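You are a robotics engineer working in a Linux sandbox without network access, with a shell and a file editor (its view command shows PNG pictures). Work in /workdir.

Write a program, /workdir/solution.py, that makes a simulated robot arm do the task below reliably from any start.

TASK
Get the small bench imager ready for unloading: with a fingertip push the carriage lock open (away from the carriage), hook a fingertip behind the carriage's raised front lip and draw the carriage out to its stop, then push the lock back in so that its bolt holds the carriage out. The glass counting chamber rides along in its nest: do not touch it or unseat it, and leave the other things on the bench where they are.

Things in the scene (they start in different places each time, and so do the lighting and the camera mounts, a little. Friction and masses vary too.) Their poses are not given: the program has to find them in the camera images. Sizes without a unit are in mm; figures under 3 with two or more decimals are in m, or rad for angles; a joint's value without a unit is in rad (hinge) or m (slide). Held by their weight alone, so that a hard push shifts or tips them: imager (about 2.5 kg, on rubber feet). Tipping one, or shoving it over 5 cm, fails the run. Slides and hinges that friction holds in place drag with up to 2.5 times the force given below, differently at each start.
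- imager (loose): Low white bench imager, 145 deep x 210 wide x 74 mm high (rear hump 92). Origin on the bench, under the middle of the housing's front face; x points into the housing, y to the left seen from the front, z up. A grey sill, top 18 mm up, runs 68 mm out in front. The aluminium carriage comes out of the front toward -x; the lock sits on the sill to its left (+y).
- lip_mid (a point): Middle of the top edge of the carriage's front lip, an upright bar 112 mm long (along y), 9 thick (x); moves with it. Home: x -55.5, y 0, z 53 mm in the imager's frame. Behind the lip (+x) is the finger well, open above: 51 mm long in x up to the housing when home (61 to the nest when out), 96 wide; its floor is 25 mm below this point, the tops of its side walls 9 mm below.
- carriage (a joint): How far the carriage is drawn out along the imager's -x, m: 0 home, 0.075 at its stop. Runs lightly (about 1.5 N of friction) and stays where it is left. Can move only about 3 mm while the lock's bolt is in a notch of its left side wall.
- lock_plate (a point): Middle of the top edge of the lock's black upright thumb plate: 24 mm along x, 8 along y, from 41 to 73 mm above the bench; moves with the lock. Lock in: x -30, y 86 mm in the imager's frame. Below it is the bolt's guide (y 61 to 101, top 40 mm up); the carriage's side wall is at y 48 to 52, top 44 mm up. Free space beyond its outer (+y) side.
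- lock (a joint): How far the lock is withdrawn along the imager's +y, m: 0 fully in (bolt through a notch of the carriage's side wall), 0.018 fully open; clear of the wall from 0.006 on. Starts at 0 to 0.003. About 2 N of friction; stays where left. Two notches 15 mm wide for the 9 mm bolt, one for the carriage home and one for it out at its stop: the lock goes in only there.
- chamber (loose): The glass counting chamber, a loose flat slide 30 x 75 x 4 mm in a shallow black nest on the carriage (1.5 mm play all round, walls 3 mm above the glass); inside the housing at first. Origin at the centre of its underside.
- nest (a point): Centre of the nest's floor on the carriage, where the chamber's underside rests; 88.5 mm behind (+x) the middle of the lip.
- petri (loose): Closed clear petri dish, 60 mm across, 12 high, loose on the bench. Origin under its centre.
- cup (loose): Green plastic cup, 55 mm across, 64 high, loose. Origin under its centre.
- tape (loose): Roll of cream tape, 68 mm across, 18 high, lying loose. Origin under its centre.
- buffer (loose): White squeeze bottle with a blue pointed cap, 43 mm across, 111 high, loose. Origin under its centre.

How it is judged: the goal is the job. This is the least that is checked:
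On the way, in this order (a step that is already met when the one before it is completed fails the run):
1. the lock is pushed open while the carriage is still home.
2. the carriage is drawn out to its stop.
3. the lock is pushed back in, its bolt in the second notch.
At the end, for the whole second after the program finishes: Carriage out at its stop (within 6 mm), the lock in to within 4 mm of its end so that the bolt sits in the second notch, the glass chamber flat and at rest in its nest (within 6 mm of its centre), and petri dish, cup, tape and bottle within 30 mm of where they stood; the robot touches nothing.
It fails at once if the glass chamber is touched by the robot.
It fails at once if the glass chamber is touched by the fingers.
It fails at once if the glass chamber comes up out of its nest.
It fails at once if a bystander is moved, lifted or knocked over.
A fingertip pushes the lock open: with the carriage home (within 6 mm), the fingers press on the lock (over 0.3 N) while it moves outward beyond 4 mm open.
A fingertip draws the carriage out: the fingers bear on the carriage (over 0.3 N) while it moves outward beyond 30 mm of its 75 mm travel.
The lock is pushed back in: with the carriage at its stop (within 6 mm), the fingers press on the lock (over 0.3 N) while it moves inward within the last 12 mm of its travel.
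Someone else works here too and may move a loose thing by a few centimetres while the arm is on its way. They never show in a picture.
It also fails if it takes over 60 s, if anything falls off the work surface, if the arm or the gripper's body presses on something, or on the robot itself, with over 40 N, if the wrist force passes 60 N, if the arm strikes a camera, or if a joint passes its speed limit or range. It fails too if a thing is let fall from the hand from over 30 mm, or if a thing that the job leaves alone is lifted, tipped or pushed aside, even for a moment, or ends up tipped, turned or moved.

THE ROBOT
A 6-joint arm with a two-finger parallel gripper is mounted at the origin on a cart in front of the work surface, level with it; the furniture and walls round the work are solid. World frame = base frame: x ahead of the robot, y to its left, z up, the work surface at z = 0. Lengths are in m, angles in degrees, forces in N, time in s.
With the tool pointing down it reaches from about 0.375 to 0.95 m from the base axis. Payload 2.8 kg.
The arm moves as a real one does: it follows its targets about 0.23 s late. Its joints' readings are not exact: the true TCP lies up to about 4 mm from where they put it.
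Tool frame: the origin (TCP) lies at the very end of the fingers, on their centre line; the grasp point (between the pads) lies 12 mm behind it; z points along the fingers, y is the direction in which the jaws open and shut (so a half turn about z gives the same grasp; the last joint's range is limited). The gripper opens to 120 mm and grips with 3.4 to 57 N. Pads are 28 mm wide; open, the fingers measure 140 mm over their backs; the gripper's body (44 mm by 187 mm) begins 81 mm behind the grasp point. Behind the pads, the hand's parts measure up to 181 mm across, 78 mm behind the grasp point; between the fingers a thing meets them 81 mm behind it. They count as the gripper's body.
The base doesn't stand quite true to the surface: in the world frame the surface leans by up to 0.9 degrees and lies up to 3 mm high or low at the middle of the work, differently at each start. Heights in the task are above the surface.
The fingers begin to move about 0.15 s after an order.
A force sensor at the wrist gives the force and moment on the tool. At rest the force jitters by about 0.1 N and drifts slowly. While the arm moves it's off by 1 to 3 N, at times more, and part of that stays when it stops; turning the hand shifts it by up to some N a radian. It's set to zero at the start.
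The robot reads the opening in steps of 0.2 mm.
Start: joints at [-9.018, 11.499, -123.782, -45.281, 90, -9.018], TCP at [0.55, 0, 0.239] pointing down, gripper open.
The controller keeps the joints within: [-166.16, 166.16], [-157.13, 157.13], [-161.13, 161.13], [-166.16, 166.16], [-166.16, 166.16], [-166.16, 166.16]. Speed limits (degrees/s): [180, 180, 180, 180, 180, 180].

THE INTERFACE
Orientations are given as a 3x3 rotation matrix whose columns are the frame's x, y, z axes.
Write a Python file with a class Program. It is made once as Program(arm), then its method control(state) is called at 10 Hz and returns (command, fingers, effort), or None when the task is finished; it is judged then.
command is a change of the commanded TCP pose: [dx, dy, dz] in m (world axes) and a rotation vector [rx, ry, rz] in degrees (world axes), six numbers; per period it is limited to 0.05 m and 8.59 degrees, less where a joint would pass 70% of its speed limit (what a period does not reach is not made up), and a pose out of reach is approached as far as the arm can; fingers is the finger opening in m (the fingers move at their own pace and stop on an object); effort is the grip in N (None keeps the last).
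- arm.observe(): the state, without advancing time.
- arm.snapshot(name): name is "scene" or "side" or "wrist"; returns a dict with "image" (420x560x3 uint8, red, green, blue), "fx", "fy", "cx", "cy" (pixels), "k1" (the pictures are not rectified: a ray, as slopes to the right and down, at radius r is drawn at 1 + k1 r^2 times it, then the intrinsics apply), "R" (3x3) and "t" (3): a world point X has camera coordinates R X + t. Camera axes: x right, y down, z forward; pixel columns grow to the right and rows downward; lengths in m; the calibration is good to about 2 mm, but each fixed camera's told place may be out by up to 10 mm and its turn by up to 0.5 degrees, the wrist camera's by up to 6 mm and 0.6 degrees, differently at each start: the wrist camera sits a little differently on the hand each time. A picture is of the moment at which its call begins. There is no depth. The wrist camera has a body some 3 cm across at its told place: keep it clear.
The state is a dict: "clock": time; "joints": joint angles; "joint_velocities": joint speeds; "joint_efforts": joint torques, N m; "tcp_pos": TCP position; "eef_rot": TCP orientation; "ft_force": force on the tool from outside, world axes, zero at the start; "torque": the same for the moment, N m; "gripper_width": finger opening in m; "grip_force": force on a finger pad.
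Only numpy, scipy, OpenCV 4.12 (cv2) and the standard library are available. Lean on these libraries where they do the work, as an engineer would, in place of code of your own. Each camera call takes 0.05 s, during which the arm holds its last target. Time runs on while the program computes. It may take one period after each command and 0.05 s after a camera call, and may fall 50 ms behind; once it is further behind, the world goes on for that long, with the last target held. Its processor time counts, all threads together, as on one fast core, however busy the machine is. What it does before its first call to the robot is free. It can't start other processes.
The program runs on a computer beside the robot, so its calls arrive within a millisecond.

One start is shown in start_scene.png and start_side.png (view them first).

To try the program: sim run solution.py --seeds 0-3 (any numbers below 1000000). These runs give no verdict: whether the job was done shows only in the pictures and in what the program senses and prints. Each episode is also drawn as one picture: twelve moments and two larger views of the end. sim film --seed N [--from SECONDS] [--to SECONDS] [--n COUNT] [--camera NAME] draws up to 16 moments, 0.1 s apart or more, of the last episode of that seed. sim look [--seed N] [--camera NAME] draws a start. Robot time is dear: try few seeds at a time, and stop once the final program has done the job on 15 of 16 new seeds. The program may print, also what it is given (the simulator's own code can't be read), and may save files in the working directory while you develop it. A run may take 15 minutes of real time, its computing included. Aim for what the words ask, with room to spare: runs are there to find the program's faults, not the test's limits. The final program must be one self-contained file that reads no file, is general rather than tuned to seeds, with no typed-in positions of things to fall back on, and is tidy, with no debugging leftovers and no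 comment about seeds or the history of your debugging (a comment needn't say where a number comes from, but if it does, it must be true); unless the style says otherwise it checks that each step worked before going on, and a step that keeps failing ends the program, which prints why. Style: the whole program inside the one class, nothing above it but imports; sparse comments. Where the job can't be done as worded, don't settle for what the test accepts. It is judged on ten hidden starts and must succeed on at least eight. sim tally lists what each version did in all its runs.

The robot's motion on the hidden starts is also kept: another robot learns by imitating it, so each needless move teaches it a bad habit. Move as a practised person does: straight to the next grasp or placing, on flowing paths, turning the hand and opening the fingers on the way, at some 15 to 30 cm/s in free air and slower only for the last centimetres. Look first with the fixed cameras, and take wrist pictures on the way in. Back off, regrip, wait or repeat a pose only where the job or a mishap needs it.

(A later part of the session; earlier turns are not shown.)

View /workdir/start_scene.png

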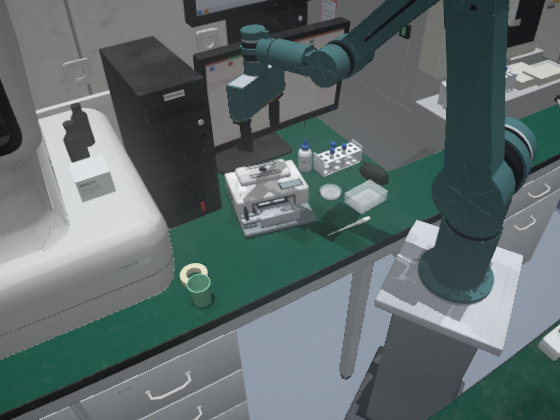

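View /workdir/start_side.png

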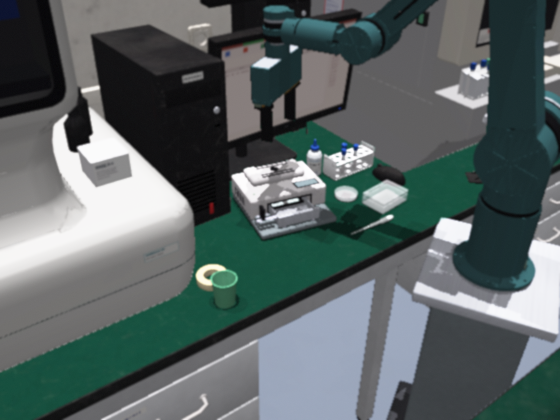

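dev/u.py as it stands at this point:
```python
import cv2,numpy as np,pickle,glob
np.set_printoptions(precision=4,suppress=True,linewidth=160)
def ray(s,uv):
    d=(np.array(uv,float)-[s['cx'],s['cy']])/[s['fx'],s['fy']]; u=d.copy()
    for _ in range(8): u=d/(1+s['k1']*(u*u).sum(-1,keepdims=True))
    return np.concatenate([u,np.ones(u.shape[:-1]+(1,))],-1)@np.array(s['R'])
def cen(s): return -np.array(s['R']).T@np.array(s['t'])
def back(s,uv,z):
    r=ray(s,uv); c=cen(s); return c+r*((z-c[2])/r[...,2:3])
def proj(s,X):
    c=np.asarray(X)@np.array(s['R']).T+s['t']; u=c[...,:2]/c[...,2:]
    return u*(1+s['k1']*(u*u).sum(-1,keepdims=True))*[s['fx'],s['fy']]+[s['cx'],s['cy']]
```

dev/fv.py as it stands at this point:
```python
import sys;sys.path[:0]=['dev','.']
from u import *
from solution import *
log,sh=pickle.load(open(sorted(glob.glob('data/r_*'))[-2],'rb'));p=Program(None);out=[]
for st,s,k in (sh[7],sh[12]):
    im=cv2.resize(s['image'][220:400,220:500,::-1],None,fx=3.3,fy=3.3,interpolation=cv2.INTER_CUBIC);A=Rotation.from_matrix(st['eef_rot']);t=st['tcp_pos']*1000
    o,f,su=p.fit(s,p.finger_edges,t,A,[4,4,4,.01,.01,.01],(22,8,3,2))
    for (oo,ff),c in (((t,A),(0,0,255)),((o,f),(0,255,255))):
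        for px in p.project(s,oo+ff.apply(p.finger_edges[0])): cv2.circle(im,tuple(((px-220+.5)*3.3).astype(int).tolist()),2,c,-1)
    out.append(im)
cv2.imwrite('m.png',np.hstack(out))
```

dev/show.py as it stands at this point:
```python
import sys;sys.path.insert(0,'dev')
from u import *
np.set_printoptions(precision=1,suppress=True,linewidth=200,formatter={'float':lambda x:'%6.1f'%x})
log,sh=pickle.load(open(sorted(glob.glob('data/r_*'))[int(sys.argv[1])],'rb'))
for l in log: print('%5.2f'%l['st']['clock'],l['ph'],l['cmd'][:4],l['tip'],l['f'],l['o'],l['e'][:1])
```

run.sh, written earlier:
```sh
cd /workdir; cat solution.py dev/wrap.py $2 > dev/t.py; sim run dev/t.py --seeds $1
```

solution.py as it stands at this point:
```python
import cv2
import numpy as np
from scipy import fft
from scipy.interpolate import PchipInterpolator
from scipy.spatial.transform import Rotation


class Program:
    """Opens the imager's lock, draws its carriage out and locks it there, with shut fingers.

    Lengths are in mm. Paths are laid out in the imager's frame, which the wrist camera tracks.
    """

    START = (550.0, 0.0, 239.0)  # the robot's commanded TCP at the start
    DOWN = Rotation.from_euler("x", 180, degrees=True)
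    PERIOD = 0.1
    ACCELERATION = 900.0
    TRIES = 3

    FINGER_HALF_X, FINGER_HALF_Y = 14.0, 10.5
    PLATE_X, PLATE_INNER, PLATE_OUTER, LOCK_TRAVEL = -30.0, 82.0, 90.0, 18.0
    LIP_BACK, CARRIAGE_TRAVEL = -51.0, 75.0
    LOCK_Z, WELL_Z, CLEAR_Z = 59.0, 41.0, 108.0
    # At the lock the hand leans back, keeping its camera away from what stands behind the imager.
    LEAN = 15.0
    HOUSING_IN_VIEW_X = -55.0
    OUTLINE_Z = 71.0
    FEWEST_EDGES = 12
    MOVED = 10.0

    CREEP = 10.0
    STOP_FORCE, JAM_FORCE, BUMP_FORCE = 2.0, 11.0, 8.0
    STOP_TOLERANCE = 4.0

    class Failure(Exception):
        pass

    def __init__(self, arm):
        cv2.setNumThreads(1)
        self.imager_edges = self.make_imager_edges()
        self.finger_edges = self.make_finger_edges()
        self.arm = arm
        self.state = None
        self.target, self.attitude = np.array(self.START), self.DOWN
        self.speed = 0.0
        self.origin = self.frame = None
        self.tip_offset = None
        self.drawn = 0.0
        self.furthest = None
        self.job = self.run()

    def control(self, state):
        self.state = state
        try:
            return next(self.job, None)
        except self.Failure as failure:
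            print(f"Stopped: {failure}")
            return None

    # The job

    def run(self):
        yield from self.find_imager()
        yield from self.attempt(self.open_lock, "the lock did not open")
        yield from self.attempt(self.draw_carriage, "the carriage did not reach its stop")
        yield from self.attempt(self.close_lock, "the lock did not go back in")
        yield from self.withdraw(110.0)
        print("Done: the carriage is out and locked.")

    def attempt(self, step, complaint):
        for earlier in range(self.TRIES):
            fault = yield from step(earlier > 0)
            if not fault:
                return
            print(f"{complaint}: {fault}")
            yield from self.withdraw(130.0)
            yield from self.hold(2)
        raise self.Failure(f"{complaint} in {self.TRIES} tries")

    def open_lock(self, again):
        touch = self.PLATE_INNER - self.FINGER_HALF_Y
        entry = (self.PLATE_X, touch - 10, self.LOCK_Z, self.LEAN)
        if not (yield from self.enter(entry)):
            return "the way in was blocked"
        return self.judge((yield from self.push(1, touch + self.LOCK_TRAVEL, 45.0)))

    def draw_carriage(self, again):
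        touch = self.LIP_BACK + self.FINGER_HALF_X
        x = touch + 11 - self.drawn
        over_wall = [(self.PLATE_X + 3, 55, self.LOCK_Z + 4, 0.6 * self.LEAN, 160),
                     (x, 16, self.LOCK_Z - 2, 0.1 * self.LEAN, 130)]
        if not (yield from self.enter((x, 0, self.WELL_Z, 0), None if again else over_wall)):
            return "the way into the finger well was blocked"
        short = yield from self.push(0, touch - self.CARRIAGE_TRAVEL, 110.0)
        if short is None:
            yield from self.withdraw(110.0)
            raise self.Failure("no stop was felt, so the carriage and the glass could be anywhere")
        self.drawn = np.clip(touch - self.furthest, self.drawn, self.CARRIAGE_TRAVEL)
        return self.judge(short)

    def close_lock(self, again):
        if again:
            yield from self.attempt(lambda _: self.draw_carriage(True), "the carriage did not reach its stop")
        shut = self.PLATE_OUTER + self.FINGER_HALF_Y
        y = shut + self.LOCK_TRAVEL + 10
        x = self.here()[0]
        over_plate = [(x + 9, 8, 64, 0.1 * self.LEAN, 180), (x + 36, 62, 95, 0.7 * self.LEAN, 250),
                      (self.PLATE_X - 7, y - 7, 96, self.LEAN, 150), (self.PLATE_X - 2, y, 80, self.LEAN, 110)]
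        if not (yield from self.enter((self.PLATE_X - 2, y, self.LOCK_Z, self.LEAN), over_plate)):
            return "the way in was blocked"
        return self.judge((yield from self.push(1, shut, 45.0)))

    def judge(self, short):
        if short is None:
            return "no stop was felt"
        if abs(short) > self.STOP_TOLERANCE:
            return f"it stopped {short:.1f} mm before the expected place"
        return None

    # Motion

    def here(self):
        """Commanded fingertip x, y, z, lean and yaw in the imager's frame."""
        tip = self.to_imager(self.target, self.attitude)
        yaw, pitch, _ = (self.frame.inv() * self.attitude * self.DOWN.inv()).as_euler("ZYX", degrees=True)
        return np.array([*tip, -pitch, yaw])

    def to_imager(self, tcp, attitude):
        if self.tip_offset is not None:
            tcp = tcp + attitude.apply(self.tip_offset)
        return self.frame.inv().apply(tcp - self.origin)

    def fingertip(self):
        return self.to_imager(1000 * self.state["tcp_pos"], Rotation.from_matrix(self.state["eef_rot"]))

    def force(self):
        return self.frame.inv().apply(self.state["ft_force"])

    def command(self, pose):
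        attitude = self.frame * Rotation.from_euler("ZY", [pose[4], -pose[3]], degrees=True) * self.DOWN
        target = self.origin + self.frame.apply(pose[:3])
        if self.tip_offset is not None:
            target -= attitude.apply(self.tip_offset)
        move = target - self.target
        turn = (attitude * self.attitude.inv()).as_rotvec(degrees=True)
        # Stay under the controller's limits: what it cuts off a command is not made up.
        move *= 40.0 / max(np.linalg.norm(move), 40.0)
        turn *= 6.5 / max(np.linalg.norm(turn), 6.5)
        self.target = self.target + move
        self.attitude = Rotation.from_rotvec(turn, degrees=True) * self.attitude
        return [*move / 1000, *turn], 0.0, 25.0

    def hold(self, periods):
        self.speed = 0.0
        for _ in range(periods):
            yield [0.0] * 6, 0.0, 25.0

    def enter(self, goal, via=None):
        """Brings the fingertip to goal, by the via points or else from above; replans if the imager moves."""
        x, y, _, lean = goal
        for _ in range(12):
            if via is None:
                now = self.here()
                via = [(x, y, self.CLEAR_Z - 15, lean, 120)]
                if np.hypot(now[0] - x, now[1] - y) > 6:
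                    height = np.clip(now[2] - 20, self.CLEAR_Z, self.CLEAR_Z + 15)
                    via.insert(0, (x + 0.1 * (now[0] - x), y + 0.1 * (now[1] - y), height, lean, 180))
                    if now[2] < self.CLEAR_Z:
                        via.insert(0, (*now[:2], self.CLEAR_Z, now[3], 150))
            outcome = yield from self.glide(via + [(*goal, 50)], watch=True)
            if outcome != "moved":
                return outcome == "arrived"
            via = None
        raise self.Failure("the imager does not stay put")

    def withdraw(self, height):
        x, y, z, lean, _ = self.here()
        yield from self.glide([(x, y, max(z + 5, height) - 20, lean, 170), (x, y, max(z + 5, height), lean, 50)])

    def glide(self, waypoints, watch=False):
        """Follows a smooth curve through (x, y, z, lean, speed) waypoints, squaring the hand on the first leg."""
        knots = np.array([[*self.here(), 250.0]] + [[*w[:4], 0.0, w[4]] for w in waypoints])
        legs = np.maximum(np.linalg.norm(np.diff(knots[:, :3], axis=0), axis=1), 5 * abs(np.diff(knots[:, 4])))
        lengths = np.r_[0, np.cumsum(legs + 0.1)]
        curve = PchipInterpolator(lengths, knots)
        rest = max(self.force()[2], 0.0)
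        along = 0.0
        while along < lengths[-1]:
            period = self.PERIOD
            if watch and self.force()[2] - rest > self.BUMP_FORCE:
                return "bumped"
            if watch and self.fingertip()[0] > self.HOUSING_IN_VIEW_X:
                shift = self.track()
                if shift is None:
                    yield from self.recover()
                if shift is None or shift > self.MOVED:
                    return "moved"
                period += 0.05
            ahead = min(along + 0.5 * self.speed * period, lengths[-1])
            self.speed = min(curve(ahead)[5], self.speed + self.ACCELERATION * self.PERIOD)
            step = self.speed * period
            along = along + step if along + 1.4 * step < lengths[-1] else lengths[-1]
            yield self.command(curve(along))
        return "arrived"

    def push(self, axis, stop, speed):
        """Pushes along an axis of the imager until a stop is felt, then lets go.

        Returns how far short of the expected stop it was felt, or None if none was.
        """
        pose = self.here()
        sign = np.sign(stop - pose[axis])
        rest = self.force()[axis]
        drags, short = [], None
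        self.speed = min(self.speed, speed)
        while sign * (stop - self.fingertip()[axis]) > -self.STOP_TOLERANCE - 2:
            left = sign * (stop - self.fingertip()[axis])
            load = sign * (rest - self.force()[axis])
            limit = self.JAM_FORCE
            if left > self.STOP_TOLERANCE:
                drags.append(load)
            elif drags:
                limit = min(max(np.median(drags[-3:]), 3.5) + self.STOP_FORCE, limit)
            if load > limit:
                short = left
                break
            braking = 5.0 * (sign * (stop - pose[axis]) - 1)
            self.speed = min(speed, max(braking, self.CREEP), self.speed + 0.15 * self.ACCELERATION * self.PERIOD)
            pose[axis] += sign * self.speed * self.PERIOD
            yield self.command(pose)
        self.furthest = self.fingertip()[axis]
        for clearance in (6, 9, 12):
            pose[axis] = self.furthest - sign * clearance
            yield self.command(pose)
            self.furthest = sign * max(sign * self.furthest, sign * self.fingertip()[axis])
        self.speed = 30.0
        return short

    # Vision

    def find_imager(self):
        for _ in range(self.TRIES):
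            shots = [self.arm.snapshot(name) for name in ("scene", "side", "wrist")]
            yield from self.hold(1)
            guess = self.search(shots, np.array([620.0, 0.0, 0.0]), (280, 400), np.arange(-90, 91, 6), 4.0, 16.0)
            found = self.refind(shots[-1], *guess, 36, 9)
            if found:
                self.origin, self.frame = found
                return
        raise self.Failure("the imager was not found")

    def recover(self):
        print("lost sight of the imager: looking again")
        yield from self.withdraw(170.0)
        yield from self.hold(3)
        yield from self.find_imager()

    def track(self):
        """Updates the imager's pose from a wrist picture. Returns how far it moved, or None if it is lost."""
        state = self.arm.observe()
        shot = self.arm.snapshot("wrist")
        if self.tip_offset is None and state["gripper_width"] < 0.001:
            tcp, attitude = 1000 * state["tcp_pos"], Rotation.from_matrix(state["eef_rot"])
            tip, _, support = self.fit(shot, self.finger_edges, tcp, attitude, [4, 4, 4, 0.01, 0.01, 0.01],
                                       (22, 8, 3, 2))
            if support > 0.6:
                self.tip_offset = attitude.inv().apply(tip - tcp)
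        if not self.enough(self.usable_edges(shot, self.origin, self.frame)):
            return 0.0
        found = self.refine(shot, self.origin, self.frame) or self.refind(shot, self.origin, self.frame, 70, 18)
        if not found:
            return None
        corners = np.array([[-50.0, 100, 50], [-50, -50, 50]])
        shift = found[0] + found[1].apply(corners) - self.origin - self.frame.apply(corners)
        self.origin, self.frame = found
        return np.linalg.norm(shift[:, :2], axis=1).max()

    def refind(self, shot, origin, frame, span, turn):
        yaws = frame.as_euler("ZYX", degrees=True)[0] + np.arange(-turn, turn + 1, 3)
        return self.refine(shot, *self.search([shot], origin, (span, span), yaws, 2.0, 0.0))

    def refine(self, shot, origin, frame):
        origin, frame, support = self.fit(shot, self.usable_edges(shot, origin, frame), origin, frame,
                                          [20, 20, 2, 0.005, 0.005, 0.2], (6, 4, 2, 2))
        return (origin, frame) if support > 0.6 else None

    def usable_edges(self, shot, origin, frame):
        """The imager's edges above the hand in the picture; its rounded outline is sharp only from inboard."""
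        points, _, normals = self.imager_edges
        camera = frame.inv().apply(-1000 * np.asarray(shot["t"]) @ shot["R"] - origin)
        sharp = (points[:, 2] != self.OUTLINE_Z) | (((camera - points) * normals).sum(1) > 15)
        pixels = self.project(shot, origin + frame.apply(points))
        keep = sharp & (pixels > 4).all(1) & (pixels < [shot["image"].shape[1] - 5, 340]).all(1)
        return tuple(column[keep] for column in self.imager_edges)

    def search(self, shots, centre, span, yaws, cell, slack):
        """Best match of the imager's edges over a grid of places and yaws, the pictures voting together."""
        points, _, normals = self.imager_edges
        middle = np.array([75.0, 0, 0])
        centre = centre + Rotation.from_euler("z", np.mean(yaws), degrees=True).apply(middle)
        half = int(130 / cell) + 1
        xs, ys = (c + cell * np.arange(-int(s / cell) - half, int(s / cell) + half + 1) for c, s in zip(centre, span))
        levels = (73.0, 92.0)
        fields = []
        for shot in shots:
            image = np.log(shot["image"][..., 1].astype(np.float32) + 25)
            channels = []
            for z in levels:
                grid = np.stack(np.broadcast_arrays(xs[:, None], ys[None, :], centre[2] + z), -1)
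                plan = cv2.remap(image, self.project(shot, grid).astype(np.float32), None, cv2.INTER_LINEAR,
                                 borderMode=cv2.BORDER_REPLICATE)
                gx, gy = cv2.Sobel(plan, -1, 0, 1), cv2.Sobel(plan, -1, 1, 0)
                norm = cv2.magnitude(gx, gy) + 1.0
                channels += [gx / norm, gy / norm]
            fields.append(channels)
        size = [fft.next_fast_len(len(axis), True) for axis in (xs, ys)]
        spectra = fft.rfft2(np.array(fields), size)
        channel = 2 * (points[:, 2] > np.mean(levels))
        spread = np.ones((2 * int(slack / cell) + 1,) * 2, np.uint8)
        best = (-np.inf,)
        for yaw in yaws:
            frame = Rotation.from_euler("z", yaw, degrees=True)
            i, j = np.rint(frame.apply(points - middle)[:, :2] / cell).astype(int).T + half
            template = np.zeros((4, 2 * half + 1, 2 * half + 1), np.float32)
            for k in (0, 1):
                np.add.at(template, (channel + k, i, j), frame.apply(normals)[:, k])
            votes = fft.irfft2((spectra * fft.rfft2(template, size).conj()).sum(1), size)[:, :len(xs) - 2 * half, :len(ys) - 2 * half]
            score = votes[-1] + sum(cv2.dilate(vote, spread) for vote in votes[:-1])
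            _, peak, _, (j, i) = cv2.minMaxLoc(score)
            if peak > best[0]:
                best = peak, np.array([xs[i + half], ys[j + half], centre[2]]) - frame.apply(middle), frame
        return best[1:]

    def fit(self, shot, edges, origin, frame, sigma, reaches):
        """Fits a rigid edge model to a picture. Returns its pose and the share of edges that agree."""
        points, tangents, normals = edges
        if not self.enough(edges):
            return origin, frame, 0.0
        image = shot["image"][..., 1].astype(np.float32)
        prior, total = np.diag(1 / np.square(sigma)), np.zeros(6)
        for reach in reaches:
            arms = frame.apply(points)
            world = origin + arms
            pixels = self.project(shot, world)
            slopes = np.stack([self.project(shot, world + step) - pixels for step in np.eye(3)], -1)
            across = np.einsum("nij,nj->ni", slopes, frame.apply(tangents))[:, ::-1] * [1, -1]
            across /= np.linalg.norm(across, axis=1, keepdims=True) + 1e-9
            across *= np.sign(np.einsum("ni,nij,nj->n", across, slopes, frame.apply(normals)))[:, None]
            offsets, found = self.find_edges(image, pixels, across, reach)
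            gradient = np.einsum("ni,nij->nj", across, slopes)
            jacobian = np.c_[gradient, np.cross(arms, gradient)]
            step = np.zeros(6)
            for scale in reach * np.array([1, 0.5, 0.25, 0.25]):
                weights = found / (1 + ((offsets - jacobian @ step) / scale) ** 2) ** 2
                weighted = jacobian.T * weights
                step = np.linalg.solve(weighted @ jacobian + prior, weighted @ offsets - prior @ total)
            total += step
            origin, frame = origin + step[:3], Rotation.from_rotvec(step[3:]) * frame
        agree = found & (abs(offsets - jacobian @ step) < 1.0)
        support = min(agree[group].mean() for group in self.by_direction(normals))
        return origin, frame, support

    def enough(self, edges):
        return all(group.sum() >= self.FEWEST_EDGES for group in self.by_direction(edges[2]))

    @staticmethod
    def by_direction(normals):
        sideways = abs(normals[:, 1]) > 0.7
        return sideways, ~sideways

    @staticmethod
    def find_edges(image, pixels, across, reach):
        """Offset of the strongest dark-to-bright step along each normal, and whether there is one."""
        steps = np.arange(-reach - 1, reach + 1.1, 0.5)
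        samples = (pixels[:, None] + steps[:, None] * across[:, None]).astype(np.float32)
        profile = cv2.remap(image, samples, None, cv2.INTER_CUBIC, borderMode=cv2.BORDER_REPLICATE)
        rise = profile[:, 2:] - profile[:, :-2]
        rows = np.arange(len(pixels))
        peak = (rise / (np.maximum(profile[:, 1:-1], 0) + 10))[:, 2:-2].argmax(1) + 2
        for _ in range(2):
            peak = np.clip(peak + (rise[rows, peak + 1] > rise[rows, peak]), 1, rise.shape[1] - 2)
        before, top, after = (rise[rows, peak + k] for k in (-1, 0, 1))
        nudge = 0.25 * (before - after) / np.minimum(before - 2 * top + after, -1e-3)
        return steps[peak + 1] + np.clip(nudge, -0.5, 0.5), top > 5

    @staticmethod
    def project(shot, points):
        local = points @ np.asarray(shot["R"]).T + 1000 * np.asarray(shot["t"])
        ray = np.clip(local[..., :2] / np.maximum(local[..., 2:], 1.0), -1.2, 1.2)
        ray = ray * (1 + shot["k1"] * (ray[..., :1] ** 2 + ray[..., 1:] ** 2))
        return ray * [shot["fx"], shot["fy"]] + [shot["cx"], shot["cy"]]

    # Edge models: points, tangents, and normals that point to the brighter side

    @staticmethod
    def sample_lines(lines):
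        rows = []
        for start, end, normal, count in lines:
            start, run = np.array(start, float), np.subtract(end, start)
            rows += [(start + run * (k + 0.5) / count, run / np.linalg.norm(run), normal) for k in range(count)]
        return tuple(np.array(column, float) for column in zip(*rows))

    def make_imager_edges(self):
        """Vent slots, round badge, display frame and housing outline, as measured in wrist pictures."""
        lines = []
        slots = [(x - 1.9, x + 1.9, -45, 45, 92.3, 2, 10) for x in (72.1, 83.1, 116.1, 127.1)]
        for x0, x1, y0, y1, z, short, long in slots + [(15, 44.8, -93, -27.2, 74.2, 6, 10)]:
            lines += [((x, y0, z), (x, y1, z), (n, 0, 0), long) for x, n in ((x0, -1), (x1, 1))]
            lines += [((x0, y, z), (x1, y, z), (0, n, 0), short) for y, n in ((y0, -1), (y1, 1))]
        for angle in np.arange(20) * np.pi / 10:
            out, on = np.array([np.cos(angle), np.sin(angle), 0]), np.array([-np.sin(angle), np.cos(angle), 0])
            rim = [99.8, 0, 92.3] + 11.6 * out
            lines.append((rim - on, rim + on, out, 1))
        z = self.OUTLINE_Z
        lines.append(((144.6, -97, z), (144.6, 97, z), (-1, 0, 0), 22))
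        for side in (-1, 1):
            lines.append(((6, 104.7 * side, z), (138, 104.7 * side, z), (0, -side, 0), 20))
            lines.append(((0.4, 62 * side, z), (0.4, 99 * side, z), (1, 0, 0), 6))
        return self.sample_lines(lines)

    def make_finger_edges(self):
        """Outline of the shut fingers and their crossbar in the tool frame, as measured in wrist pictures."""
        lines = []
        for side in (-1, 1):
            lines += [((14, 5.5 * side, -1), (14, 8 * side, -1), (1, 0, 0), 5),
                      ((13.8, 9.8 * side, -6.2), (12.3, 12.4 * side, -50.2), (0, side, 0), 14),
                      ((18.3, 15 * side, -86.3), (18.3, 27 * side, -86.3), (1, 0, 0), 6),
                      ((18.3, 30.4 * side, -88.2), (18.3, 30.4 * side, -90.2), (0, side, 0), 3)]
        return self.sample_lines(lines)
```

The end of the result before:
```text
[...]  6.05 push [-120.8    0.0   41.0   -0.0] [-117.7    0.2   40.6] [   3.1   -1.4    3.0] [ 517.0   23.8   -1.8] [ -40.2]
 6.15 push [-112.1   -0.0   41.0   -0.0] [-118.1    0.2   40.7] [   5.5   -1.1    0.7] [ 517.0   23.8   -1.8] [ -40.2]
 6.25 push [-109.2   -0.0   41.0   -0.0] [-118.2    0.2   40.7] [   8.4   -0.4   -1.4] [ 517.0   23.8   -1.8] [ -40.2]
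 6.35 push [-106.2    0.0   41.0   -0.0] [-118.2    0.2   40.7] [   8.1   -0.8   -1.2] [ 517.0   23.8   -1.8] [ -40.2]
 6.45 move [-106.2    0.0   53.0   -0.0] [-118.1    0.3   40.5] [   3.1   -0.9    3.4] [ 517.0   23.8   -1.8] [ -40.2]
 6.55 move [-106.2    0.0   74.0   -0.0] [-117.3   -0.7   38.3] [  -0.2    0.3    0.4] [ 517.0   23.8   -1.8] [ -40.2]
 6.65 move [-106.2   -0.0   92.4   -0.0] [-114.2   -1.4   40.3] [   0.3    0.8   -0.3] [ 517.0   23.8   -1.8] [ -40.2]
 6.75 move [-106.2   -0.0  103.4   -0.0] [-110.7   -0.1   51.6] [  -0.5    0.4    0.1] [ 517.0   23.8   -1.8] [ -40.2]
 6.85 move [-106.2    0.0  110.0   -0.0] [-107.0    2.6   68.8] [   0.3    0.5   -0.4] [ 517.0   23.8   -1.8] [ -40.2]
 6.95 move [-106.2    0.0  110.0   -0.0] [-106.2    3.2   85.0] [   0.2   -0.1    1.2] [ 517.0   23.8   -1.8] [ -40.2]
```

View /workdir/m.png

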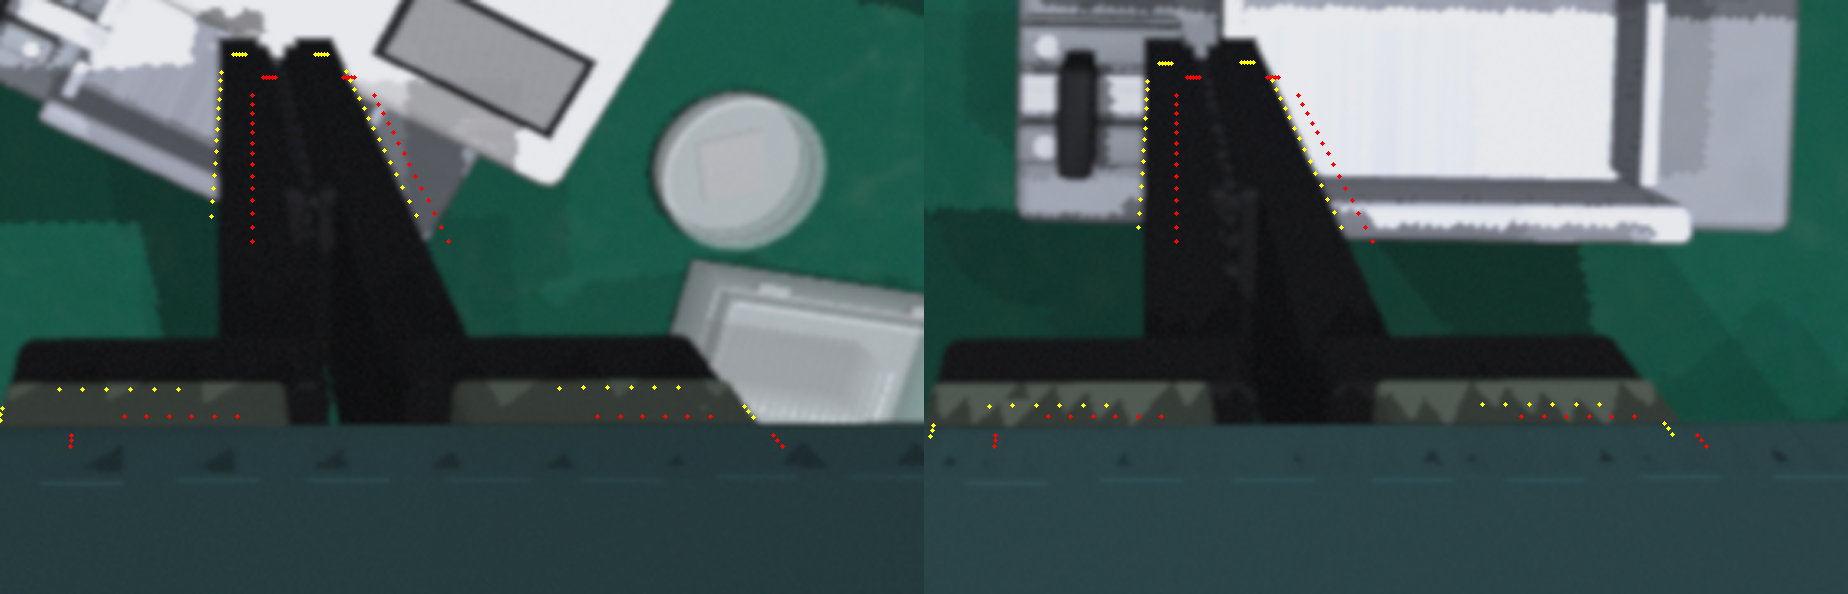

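```bash
cd /workdir; python3 - <<'E'
s=open('solution.py').read()
def rep(a,b):
    global s
    assert s.count(a)==1,a
    s=s.replace(a,b)
a=s.index('            tcp, attitude = 1000 * state["tcp_pos"]');b=s.index("        if not self.enough(self.usable_edges(shot, self.origin")
s=s[:a]+"            self.tip_offset = self.find_fingers(shot, state)\n"+s[b:]
rep("    def refind(",'''    def find_fingers(self, shot, state):
        """Where the wrist camera sees the TCP, in the tool frame: cancels the error of its told mounting."""
        tcp, attitude = 1000 * state["tcp_pos"], Rotation.from_matrix(state["eef_rot"])
        points, _, normals = self.finger_edges
        shifts = attitude.apply(np.mgrid[-9:10:1.5, -9:10:1.5, -8:9:2].reshape(3, -1).T)
        image = np.log(shot["image"][..., 1].astype(np.float32) + 10)
        outside, inside = (
            cv2.remap(image, self.project(shot, tcp + shifts[:, None] + attitude.apply(points + side * normals))
                      .astype(np.float32), None, cv2.INTER_LINEAR) for side in (1.2, -1.2))
        guess = tcp + shifts[np.tanh(2 * (outside - inside)).sum(1).argmax()]
        tip, _, support = self.fit(shot, self.finger_edges, guess, attitude, [4, 4, 4, 0.01, 0.01, 0.01])
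        return attitude.inv().apply(tip - tcp) if support > 0.7 else None

    def refind(''')
rep("0.005, 0.005, 0.2], (6, 4, 2, 2))","0.005, 0.005, 0.2])")
rep("sigma, reaches)","sigma)")
rep("for reach in reaches:","for reach in (6, 4, 2, 2):")
rep("> -self.STOP_TOLERANCE - 2:","> -self.OVERRUN:")
rep("    STOP_TOLERANCE = 4.0","    STOP_TOLERANCE, OVERRUN = 4.0, 10.0")
rep("if abs(short) > self.STOP_TOLERANCE","if short > self.STOP_TOLERANCE")
open('solution.py','w').write(s)
E
cat > dev/off3.py <<'E'
import sys,time;sys.path[:0]=['dev','.']
from u import *
from solution import *
rng=np.random.default_rng(0);p=Program(None);tm=0
for f in sorted(glob.glob('data/r_*')):
    log,sh=pickle.load(open(f,'rb'));W=[(st,s) for st,s,k in sh if k=='wrist' and st['gripper_width']<.001][:6]
    r=[p.find_fingers(s,st) for st,s in W];ref=np.median([x for x in r if x is not None],0);E=[];miss=0
    for st,s in W:
      A=st['eef_rot']
      for i in range(10):
        e=rng.choice([-1,1],3)*rng.uniform(4,6.5,3);d=e-ref
        R=Rotation.from_rotvec(rng.uniform(-.5,.5,3),degrees=True).as_matrix()@s['R'];c=cen(s)+A@d/1000
        t=dict(s,R=R,t=-R@c);true=A.T@(1000*(R.T@(s['R']@(st['tcp_pos']+A@ref/1000)+s['t']-t['t'])-st['tcp_pos']))
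        t0=time.process_time();o=p.find_fingers(t,st);tm=max(tm,time.process_time()-t0)
        if o is None: miss+=1
        else: E.append(abs(o-true))
    print(ref.round(1),'none',sum(x is None for x in r),'perturbed: miss',miss,'maxerr',np.max(E,0).round(1))
print(tm)
E
python3 dev/off3.py
```

```text
[-2.5  0.6  0.4] none 0 perturbed: miss 0 maxerr [0.6 0.2 1.4]
[1.1 1.4 0.6] none 0 perturbed: miss 0 maxerr [1.  0.4 2.1]
[ 2.4 -1.5 -1.2] none 0 perturbed: miss 0 maxerr [0.6 0.4 1.8]
[-1.3  0.1  0.3] none 0 perturbed: miss 0 maxerr [0.5 0.2 1.3]
[ 1.   2.  -0.7] none 0 perturbed: miss 0 maxerr [0.6 0.3 1.6]
[ 0.8 -0.8  0.1] none 0 perturbed: miss 0 maxerr [0.3 0.3 1.2]
[ 2.6 -0.4  0.9] none 0 perturbed: miss 0 maxerr [0.2 0.3 0.5]
[-0.9 -0.3 -2.6] none 0 perturbed: miss 0 maxerr [0.5 0.3 1.3]
[-1.3  0.   4.3] none 0 perturbed: miss 0 maxerr [0.2 0.2 0.5]
[ 5.3 -5.2  4.6] none 5 perturbed: miss 50 maxerr [0.1 0.2 0.2]
[-1.9 -4.6  1.9] none 1 perturbed: miss 25 maxerr [0.2 0.2 0.5]
0.01969303
```

```bash
cd /workdir; cat > dev/fv.py <<'E'
import sys;sys.path[:0]=['dev','.']
from u import *
from solution import *
class P(Program):
    def fit(s,shot,edges,*a):
        r=Program.fit(s,shot,edges,*a);s.last=(a[0],r);return r
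    def find_edges(s,im,px,ac,reach):
        r=Program.find_edges(im,px,ac,reach);s.e=(px,ac,*r);return r
p=P(None);rows=[]
for f in sorted(glob.glob('data/r_*'))[-2:]:
  log,sh=pickle.load(open(f,'rb'));out=[]
  for st,s,k in (sh[7],sh[12]):
    im=cv2.resize(s['image'][220:400,220:500,::-1],None,fx=3.3,fy=3.3,interpolation=cv2.INTER_CUBIC);A=Rotation.from_matrix(st['eef_rot']);t=st['tcp_pos']*1000
    p.find_fingers(s,st);print(A.inv().apply(p.last[0]-t),A.inv().apply(p.last[1][0]-t),(A.inv()*p.last[1][1]).as_rotvec(degrees=True),p.last[1][2]);print(p.e[2].round(1))
    for px,ac,o,fo in zip(*p.e): cv2.circle(im,tuple(((px-220+.5)*3.3).astype(int).tolist()),2,(0,255,0) if fo and abs(o)<1 else (0,0,255),-1)
    out.append(im)
  rows.append(np.hstack(out))
cv2.imwrite('m.png',np.vstack(rows))
E
python3 dev/fv.py
```

View /workdir/m.png

```text
[ 3.  -4.5  8. ] [ 5.254  -5.2442  4.6384] [ 0.1416  0.2273 -0.197 ] 0.7647058823529411
[ 0.2  0.1  0.1  0.1  0.1  0.  -0.2 -0.4 -0.5 -0.7 -0.5 -0.7 -1.  -1.2 -1.4 -1.4 -2.  -1.9 -2.  -0.  -0.1 -0.1 -0.3 -0.  -0.1 -0.   0.2  0.1  0.1  0.1  0.1
  0.1  0.1 -0.1 -0.3 -0.4 -0.5 -0.3  0.1 -0.4 -0.4 -0.8 -0.8 -0.8 -0.9 -1.  -1.1 -0.   0.   0.   0.1 -0.   0.   0.   0.2  0.1]
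[ 3.  -4.5  8. ] [ 5.1667 -5.3928  4.9363] [ 0.2677  0.2921 -0.1305] 0.5882352941176471
[ 0.1  0.2  0.2  0.2  0.2 -0.5 -0.6 -0.7 -1.1 -1.3 -1.4 -1.6 -1.5 -1.6 -1.9 -2.  -2.  -2.  -2.  -0.2 -0.2 -0.  -0.  -0.  -0.   0.  -0.   0.1  0.1  0.   0.
  0.   0.   0.  -0.2 -0.2 -0.5 -0.7 -0.4 -0.5 -1.  -0.8 -0.7 -1.  -1.1 -0.8 -1.4  0.5  0.1 -0.  -0.1 -0.1  0.2  0.1  0.2  0. ]
[-1.5 -4.5  0. ] [-1.6755 -4.5503  1.4337] [ 0.2754  0.2594 -0.1868] 0.7941176470588235
[ 0.   0.   0.1  0.1  0.2  0.2  0.  -0.2 -0.4 -0.5 -0.7 -0.8 -1.  -0.8 -1.  -1.1 -1.3 -1.6 -1.5 -0.2 -0.  -0.  -0.1 -0.  -0.1 -0.1 -0.  -0.  -0.1  0.   0.2
  0.3  0.3  0.  -0.  -0.4  0.1 -0.5 -0.5 -0.4 -0.5 -0.7 -0.8 -0.8 -1.  -1.1 -1.2  0.   0.   0.2  0.1  0.  -0.1  0.2 -0.1 -0. ]
[-1.5 -4.5 -0. ] [-1.897  -4.5358  1.9792] [ 0.347   0.3865 -0.2012] 0.7352941176470589
[ 0.1  0.1  0.1  0.2  0.3 -0.  -0.2 -0.2 -0.2 -0.4 -0.5 -0.5 -0.8 -1.  -1.1 -1.3 -1.4 -1.5 -1.7 -0.3 -0.  -0.1  0.  -0.2 -0.2  0.1 -0.  -0.1 -0.   0.1  0.3
  0.4  0.4 -0.2 -0.2 -0.5 -0.5 -0.8 -0.6 -0.9 -0.7 -0.9 -1.  -1.4 -1.2 -1.3 -0.6  0.   0.1  0.1  0.1  0.  -0.  -0.1  0.   0.1]
```

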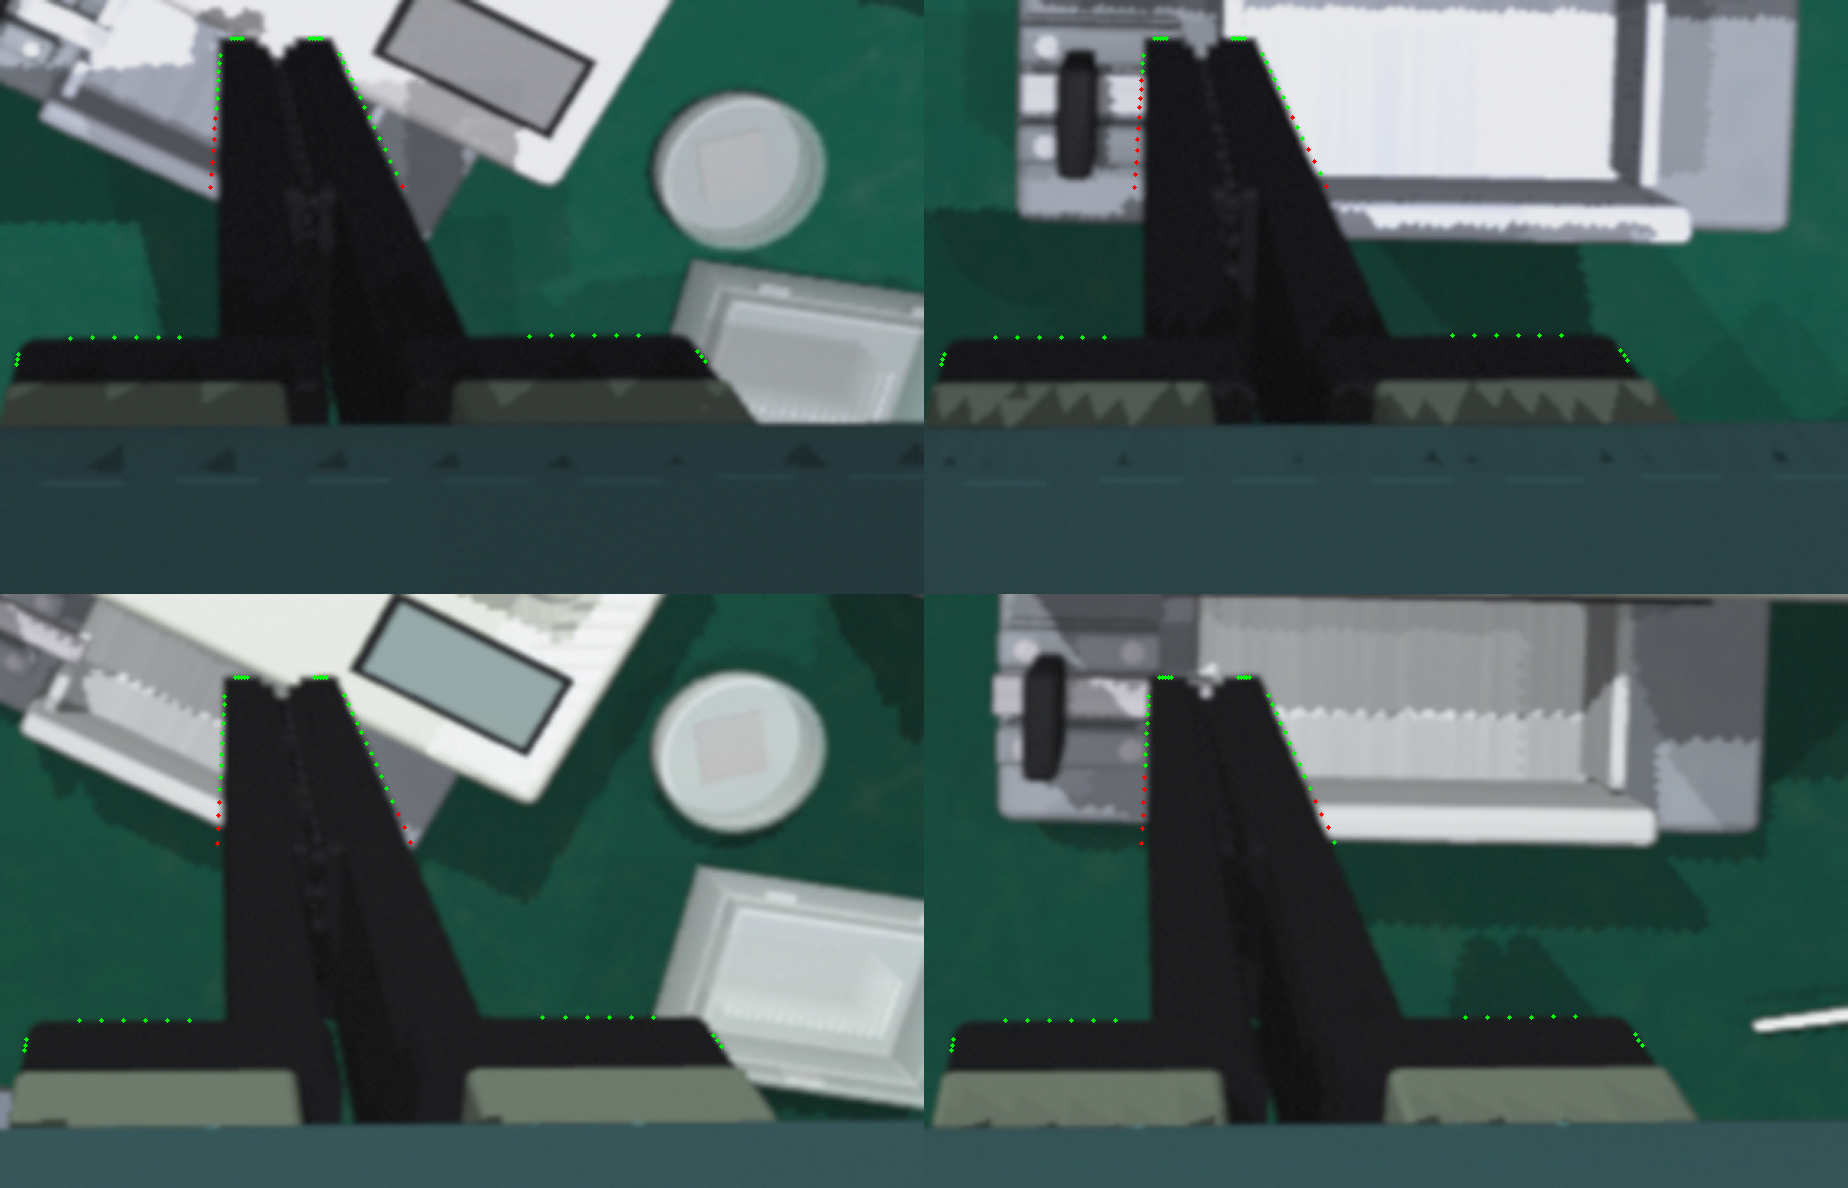

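```bash
cd /workdir; cat > dev/fba.py <<'E'
import sys;sys.path[:0]=['dev','.']
from u import *
from solution import *
from scipy.optimize import least_squares
class P(Program):
    def fit(s,*a):
        r=Program.fit(s,*a);s.last=r;return r
p=P(None);D=[];Q=[]
for f in sorted(glob.glob('data/r_*')):
    log,sh=pickle.load(open(f,'rb'));W=[(st,s) for st,s,k in sh if k=='wrist' and st['gripper_width']<.001][:6:2]
    st,s=W[0];p.find_fingers(s,st);A=Rotation.from_matrix(st['eef_rot']);Q.append(np.r_[A.inv().apply(p.last[0]-1000*st['tcp_pos']),0,0,0]);D.append(W)
def M(m):
    L=[]
    for s in(-1,1): L+=[((14,5.5*s,-1),(14,8*s,-1),(1,0,0),5),((14,m[0]*s,-6),(m[1],m[2]*s,-50),(0,s,0),14),((m[3],15*s,m[4]),(m[3],27*s,m[4]),(1,0,0),6),((m[3],m[5]*s,m[4]-2),(m[3],m[5]*s,m[4]-4),(0,s,0),3)]
    return p.sample_lines(L)
def Wd(st,q,X): return 1000*st['tcp_pos']+(Rotation.from_rotvec(q[3:],degrees=True).apply(X)+q[:3])@st['eef_rot'].T
x=np.r_[9.8,12.3,12.4,18.3,-86.3,30.4,np.ravel(Q)]
for it in range(3):
    X,T,N=M(x);Z=[]
    for W,q in zip(D,x[6:].reshape(-1,6)):
        for st,s in W:
            u=p.project(s,Wd(st,q,X));t=p.project(s,Wd(st,q,X+T))-u;n=t[:,::-1]*[1,-1];n/=np.linalg.norm(n,axis=1)[:,None];n*=np.sign(((p.project(s,Wd(st,q,X+N))-u)*n).sum(1))[:,None]
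            o,ok=p.find_edges(s['image'][...,1].astype('f4'),u,n,3);Z.append((u+o[:,None]*n,n,ok))
    def f(x):
        X=M(x)[0];r=[];z=iter(Z);Q=x[6:].reshape(-1,6)
        for W,q in zip(D,Q):
            for st,s in W:
                u,n,ok=next(z);r.append(((p.project(s,Wd(st,q,X))-u)*n).sum(1)[ok])
        return np.concatenate(r+[(Q/[3,3,3,.35,.35,.35]).ravel()*.4])
    r=least_squares(f,x,loss='soft_l1',f_scale=.4,max_nfev=25);x=r.x;print(x[:6].round(2),np.percentile(abs(r.fun),[50,90,99]))
print(x[6:].reshape(-1,6).round(2),x[6:].reshape(-1,6).mean(0))
E
python3 dev/fba.py
```

```text
[  9.72  10.81  12.59  18.04 -86.29  30.28] [0.1648 0.6044 1.8625]
[  9.7   10.88  12.55  18.11 -86.33  30.24] [0.1686 0.6084 1.9233]
[  9.71  10.83  12.57  18.03 -86.24  30.27] [0.1658 0.6166 1.9192]
[[-2.19  0.58 -0.19  0.61 -0.23 -0.14]
 [ 1.44  1.43 -0.06 -0.03  0.27 -0.05]
 [ 2.63 -1.43 -1.78  0.3  -0.23  0.15]
 [-1.26  0.17  0.54  0.39  0.11  0.02]
 [ 1.31  2.04 -1.23 -0.17  0.28  0.19]
 [ 1.05 -0.71 -0.6   0.22 -0.42 -0.01]
 [ 2.75 -0.33  0.41 -0.37  0.   -0.08]
 [-0.69 -0.18 -3.21 -0.18 -0.37  0.11]
 [-1.12  0.09  3.86 -0.07  0.22 -0.4 ]
 [ 5.2  -5.09  4.66  0.08  0.08 -0.29]
 [-1.8  -4.48  1.67  0.28  0.18 -0.27]] [ 0.6654 -0.718   0.3701  0.0966 -0.0095 -0.0695]
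```

```bash
cd /workdir; python3 - <<'E'
s=open('solution.py').read()
def rep(a,b):
    global s
    assert s.count(a)==1,a
    s=s.replace(a,b)
rep("((13.8, 9.8 * side, -6.2), (12.3, 12.4 * side, -50.2), (0, side, 0), 14)","((14, 9.6 * side, -4), (13, 10.5 * side, -20), (0, side, 0), 8)")
rep("((18.3, 15 * side, -86.3), (18.3, 27 * side, -86.3)","((18.1, 15 * side, -86.3), (18.1, 27 * side, -86.3)")
rep("((18.3, 30.4 * side, -88.2), (18.3, 30.4 * side, -90.2), (0, side, 0), 3)","((18.1, 30.3 * side, -88.2), (18.1, 30.3 * side, -90.2), (0, side, 0), 4)")
open('solution.py','w').write(s)
E
python3 dev/off3.py; python3 dev/fv.py | grep '\] \['
```

```text
[-2.4  0.8  0.2] none 0 perturbed: miss 0 maxerr [0.2 0.3 0.4]
[1.1 1.7 0.5] none 1 perturbed: miss 8 maxerr [0.7 0.5 1.8]
[ 2.6 -1.3 -1.5] none 0 perturbed: miss 0 maxerr [0.2 0.2 0.5]
[-1.5  0.4  1. ] none 0 perturbed: miss 0 maxerr [0.2 0.4 0.6]
[ 1.1  2.1 -0.9] none 0 perturbed: miss 0 maxerr [0.2 0.4 0.4]
[ 1.  -0.6 -0.2] none 0 perturbed: miss 0 maxerr [0.3 0.3 0.5]
[ 2.8 -0.4  0.5] none 0 perturbed: miss 0 maxerr [0.2 0.2 0.5]
[-0.8 -0.1 -2.9] none 0 perturbed: miss 0 maxerr [0.3 0.2 0.5]
[-1.1 -0.   4. ] none 0 perturbed: miss 0 maxerr [0.2 0.1 0.5]
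[ 5.3 -5.3  4.7] none 0 perturbed: miss 0 maxerr [0.2 0.3 0.6]
[-1.7 -4.6  1.6] none 0 perturbed: miss 0 maxerr [0.2 0.1 0.5]
0.020358710000000002
[ 4.5 -4.5  6. ] [ 5.4262 -5.2751  4.2317] [ 0.1357  0.0385 -0.1938] 1.0
[ 4.5 -4.5  6. ] [ 5.2716 -5.2437  4.6591] [ 0.154   0.124  -0.1842] 1.0
[-1.5 -4.5  0. ] [-1.524  -4.6027  1.1581] [ 0.2725  0.101  -0.1975] 1.0
[-1.5 -4.5 -0. ] [-1.7323 -4.6133  1.6562] [ 0.3689  0.2101 -0.1903] 1.0
```

```bash
cd /workdir; cat > dev/inj.py <<'E'
_W=Program
class Program(_W):
    def find_imager(s):
        yield from _W.find_imager(s)
        if not hasattr(s,'did'):
            s.did=0; s.origin=s.origin+s.frame.apply([-22,-25,0]); s.frame=Rotation.from_euler('z',6,degrees=True)*s.frame
    def track(s):
        if s.did==0 and s.fingertip()[2]>135:
            s.arm.snapshot('wrist'); return 0.
        s.did=max(s.did,1)
        return _W.track(s)
    def push(s,axis,stop,speed):
        if axis==0 and s.did==1:
            s.did=2; s.OVERRUN=0; yield from _W.push(s,axis,stop+9,speed); s.OVERRUN=10.; return 0.
        return (yield from _W.push(s,axis,stop,speed))
E
bash dev/run.sh 24 | grep -v drawn; bash dev/run.sh 26 dev/inj.py; python3 dev/show.py -1 | cut -c1-100
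```

```text
seed 24: ran (11.5 s)
  peaks (forces smoothed over 0.04 s; joint_speed as a share of its limit): {'wrist_N': 16.59, 'joint_speed': 0.34}
  printed:
    push short -0.7
    push short -0.7
    push short -0.7
    Done: the carriage is out and locked.
    sup 93 98 98 91 90 F100 100 97 100 100 100 100 100 100 96 98 98 100 100 100
    t 9.9 tipoff [ 5.4 -5.3  4.2] o0 [514.  29.  -3.] [-39.8  -0.2   0.7] o1 [516.  23.  -1.] [-39.5  -0.3   1.4]
1 run
seed 26: stopped at 30.80 s: the program stopped with an error, or used up its computing time (30.8 s)
  peaks (forces smoothed over 0.04 s; joint_speed as a share of its limit): {'wrist_N': 11.47, 'joint_speed': 0.36}
  printed:
    Traceback (most recent call last):
      File "/workdir/dev/t.py", line 459, in control
        _pk.dump((s.log,s.shots),open(n,'wb'))
        ~~~~~~~~^^^^^^^^^^^^^^^^^^^^^^^^^^^^^^
    OSError: [Errno 27] File too large
    track None at 1.45 [-20.  58. 124.]
    lost sight of the imager: looking again
    push short -0.5
    track None at 5.60 [-27.  53.  58.]
    lost sight of the imager: looking again
    push short None
    track None at 10.70 [-48.  82.  97.]
    lost sight of the imager: looking again
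    track None at 12.40 [-31. 127. 123.]
    lost sight of the imager: looking again
    track None at 14.10 [-30. 131. 124.]
    lost sight of the imager: looking again
    track None at 15.80 [-32. 129. 121.]
    lost sight of the imager: looking again
    track None at 17.50 [-31. 129. 122.]
    lost sight of the imager: looking again
    track None at 19.20 [-31. 129. 122.]
    lost sight of the imager: looking again
    track None at 20.90 [-31. 129. 122.]
    lost sight of the imager: looking again
    track None at 22.60 [-31. 129. 122.]
    lost sight of the imager: looking again
    track None at 24.30 [-31. 128. 122.]
    lost sight of the imager: looking again
    track None at 26.00 [-31. 129. 122.]
    lost sight of the imager: looking again
    track None at 27.70 [-31. 129. 122.]
    lost sight of the imager: looking again
    track None at 29.40 [-31. 129. 122.]
    lost sight of the imager: looking again
    Stopped: the imager does not stay put
seed 26 drawn, picture: /workdir/pics/film_16_26.png
1 run
Traceback (most recent call last):
  File "/workdir/dev/show.py", line 4, in <module>
    log,sh=pickle.load(open(sorted(glob.glob('data/r_*'))[int(sys.argv[1])],'rb'))
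           ~~~~~~~~~~~^^^^^^^^^^^^^^^^^^^^^^^^^^^^^^^^^^^^^^^^^^^^^^^^^^^^^^^^^^^^
_pickle.UnpicklingError: pickle data was truncated
```

View /workdir/pics/film_16_26.png

```bash
cd /workdir; ls -la data | tail -3; sim look --seed 26 --camera wrist; cat > dev/salv.py <<'E'
import pickle,glob
f=sorted(glob.glob('data/r_*'))[-1]
U=pickle._Unpickler(open(f,'rb'))
try: U.load()
except Exception as e: print(repr(e))
st=[x for m in U.metastack+[U.stack] for x in m]
log=[x for x in st if isinstance(x,list) and x and isinstance(x[0],dict) and 'ph' in x[0]][0]
sh=[x for x in st if isinstance(x,tuple) and len(x)==3 and isinstance(x[2],str) and isinstance(x[1],dict)]
print(len(log),len(sh));pickle.dump((log,sh[:60]),open(f,'wb'))
E
python3 dev/salv.py
```

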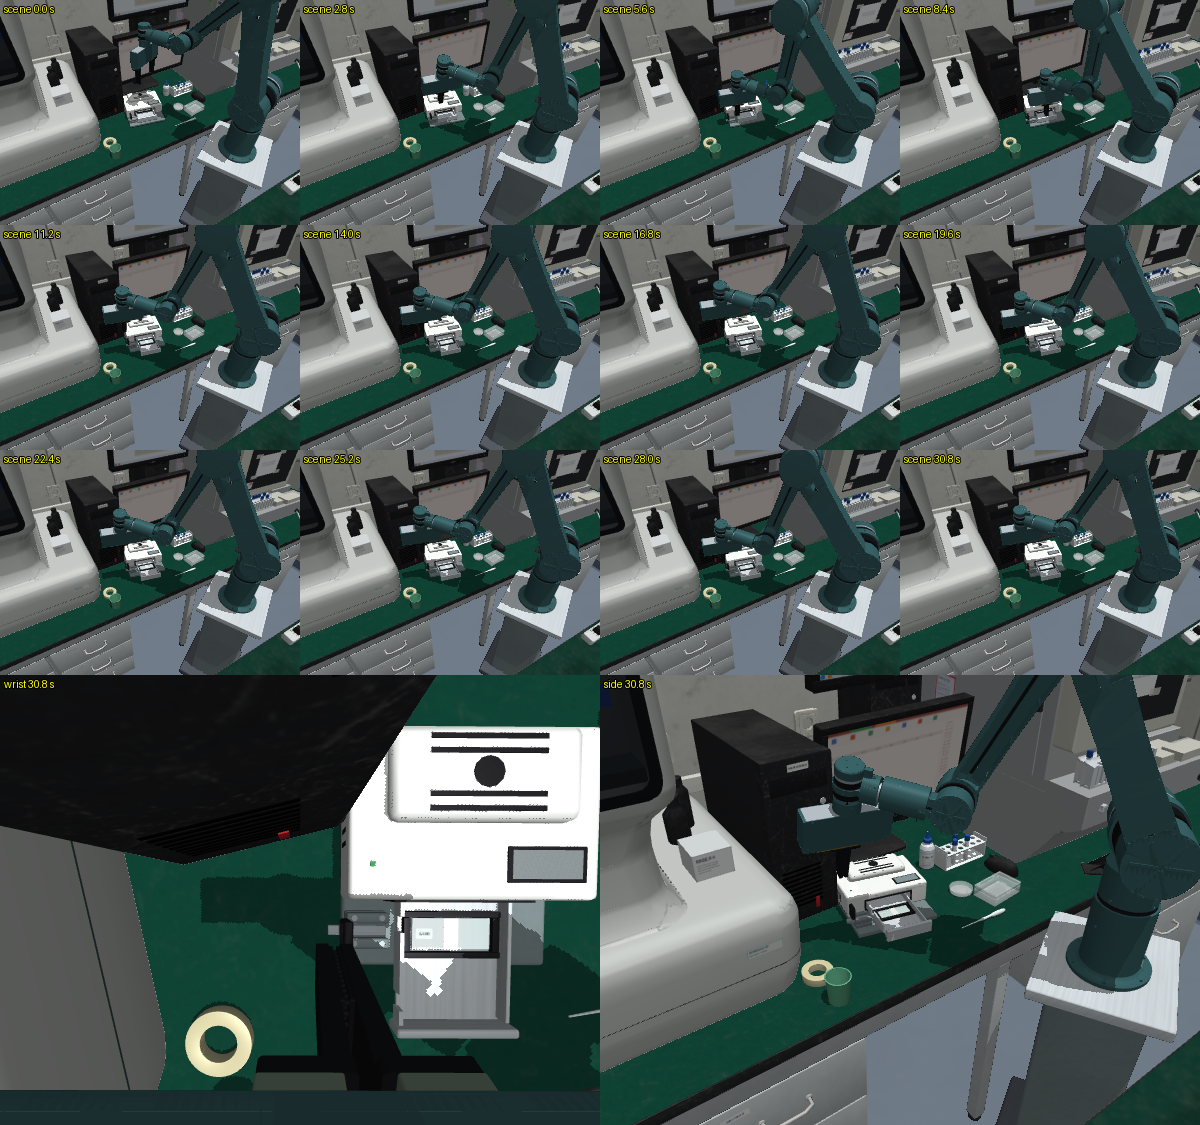

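```text
-rw-r--r-- 1 agent agent 19864645 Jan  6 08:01 r_1799222482895.pkl
-rw-r--r-- 1 agent agent 19865645 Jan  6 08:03 r_1799222616147.pkl
-rw-r--r-- 1 agent agent 67108864 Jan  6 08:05 r_1799222725879.pkl
picture: /workdir/pics/look_22.png
EOFError()
242 94
```

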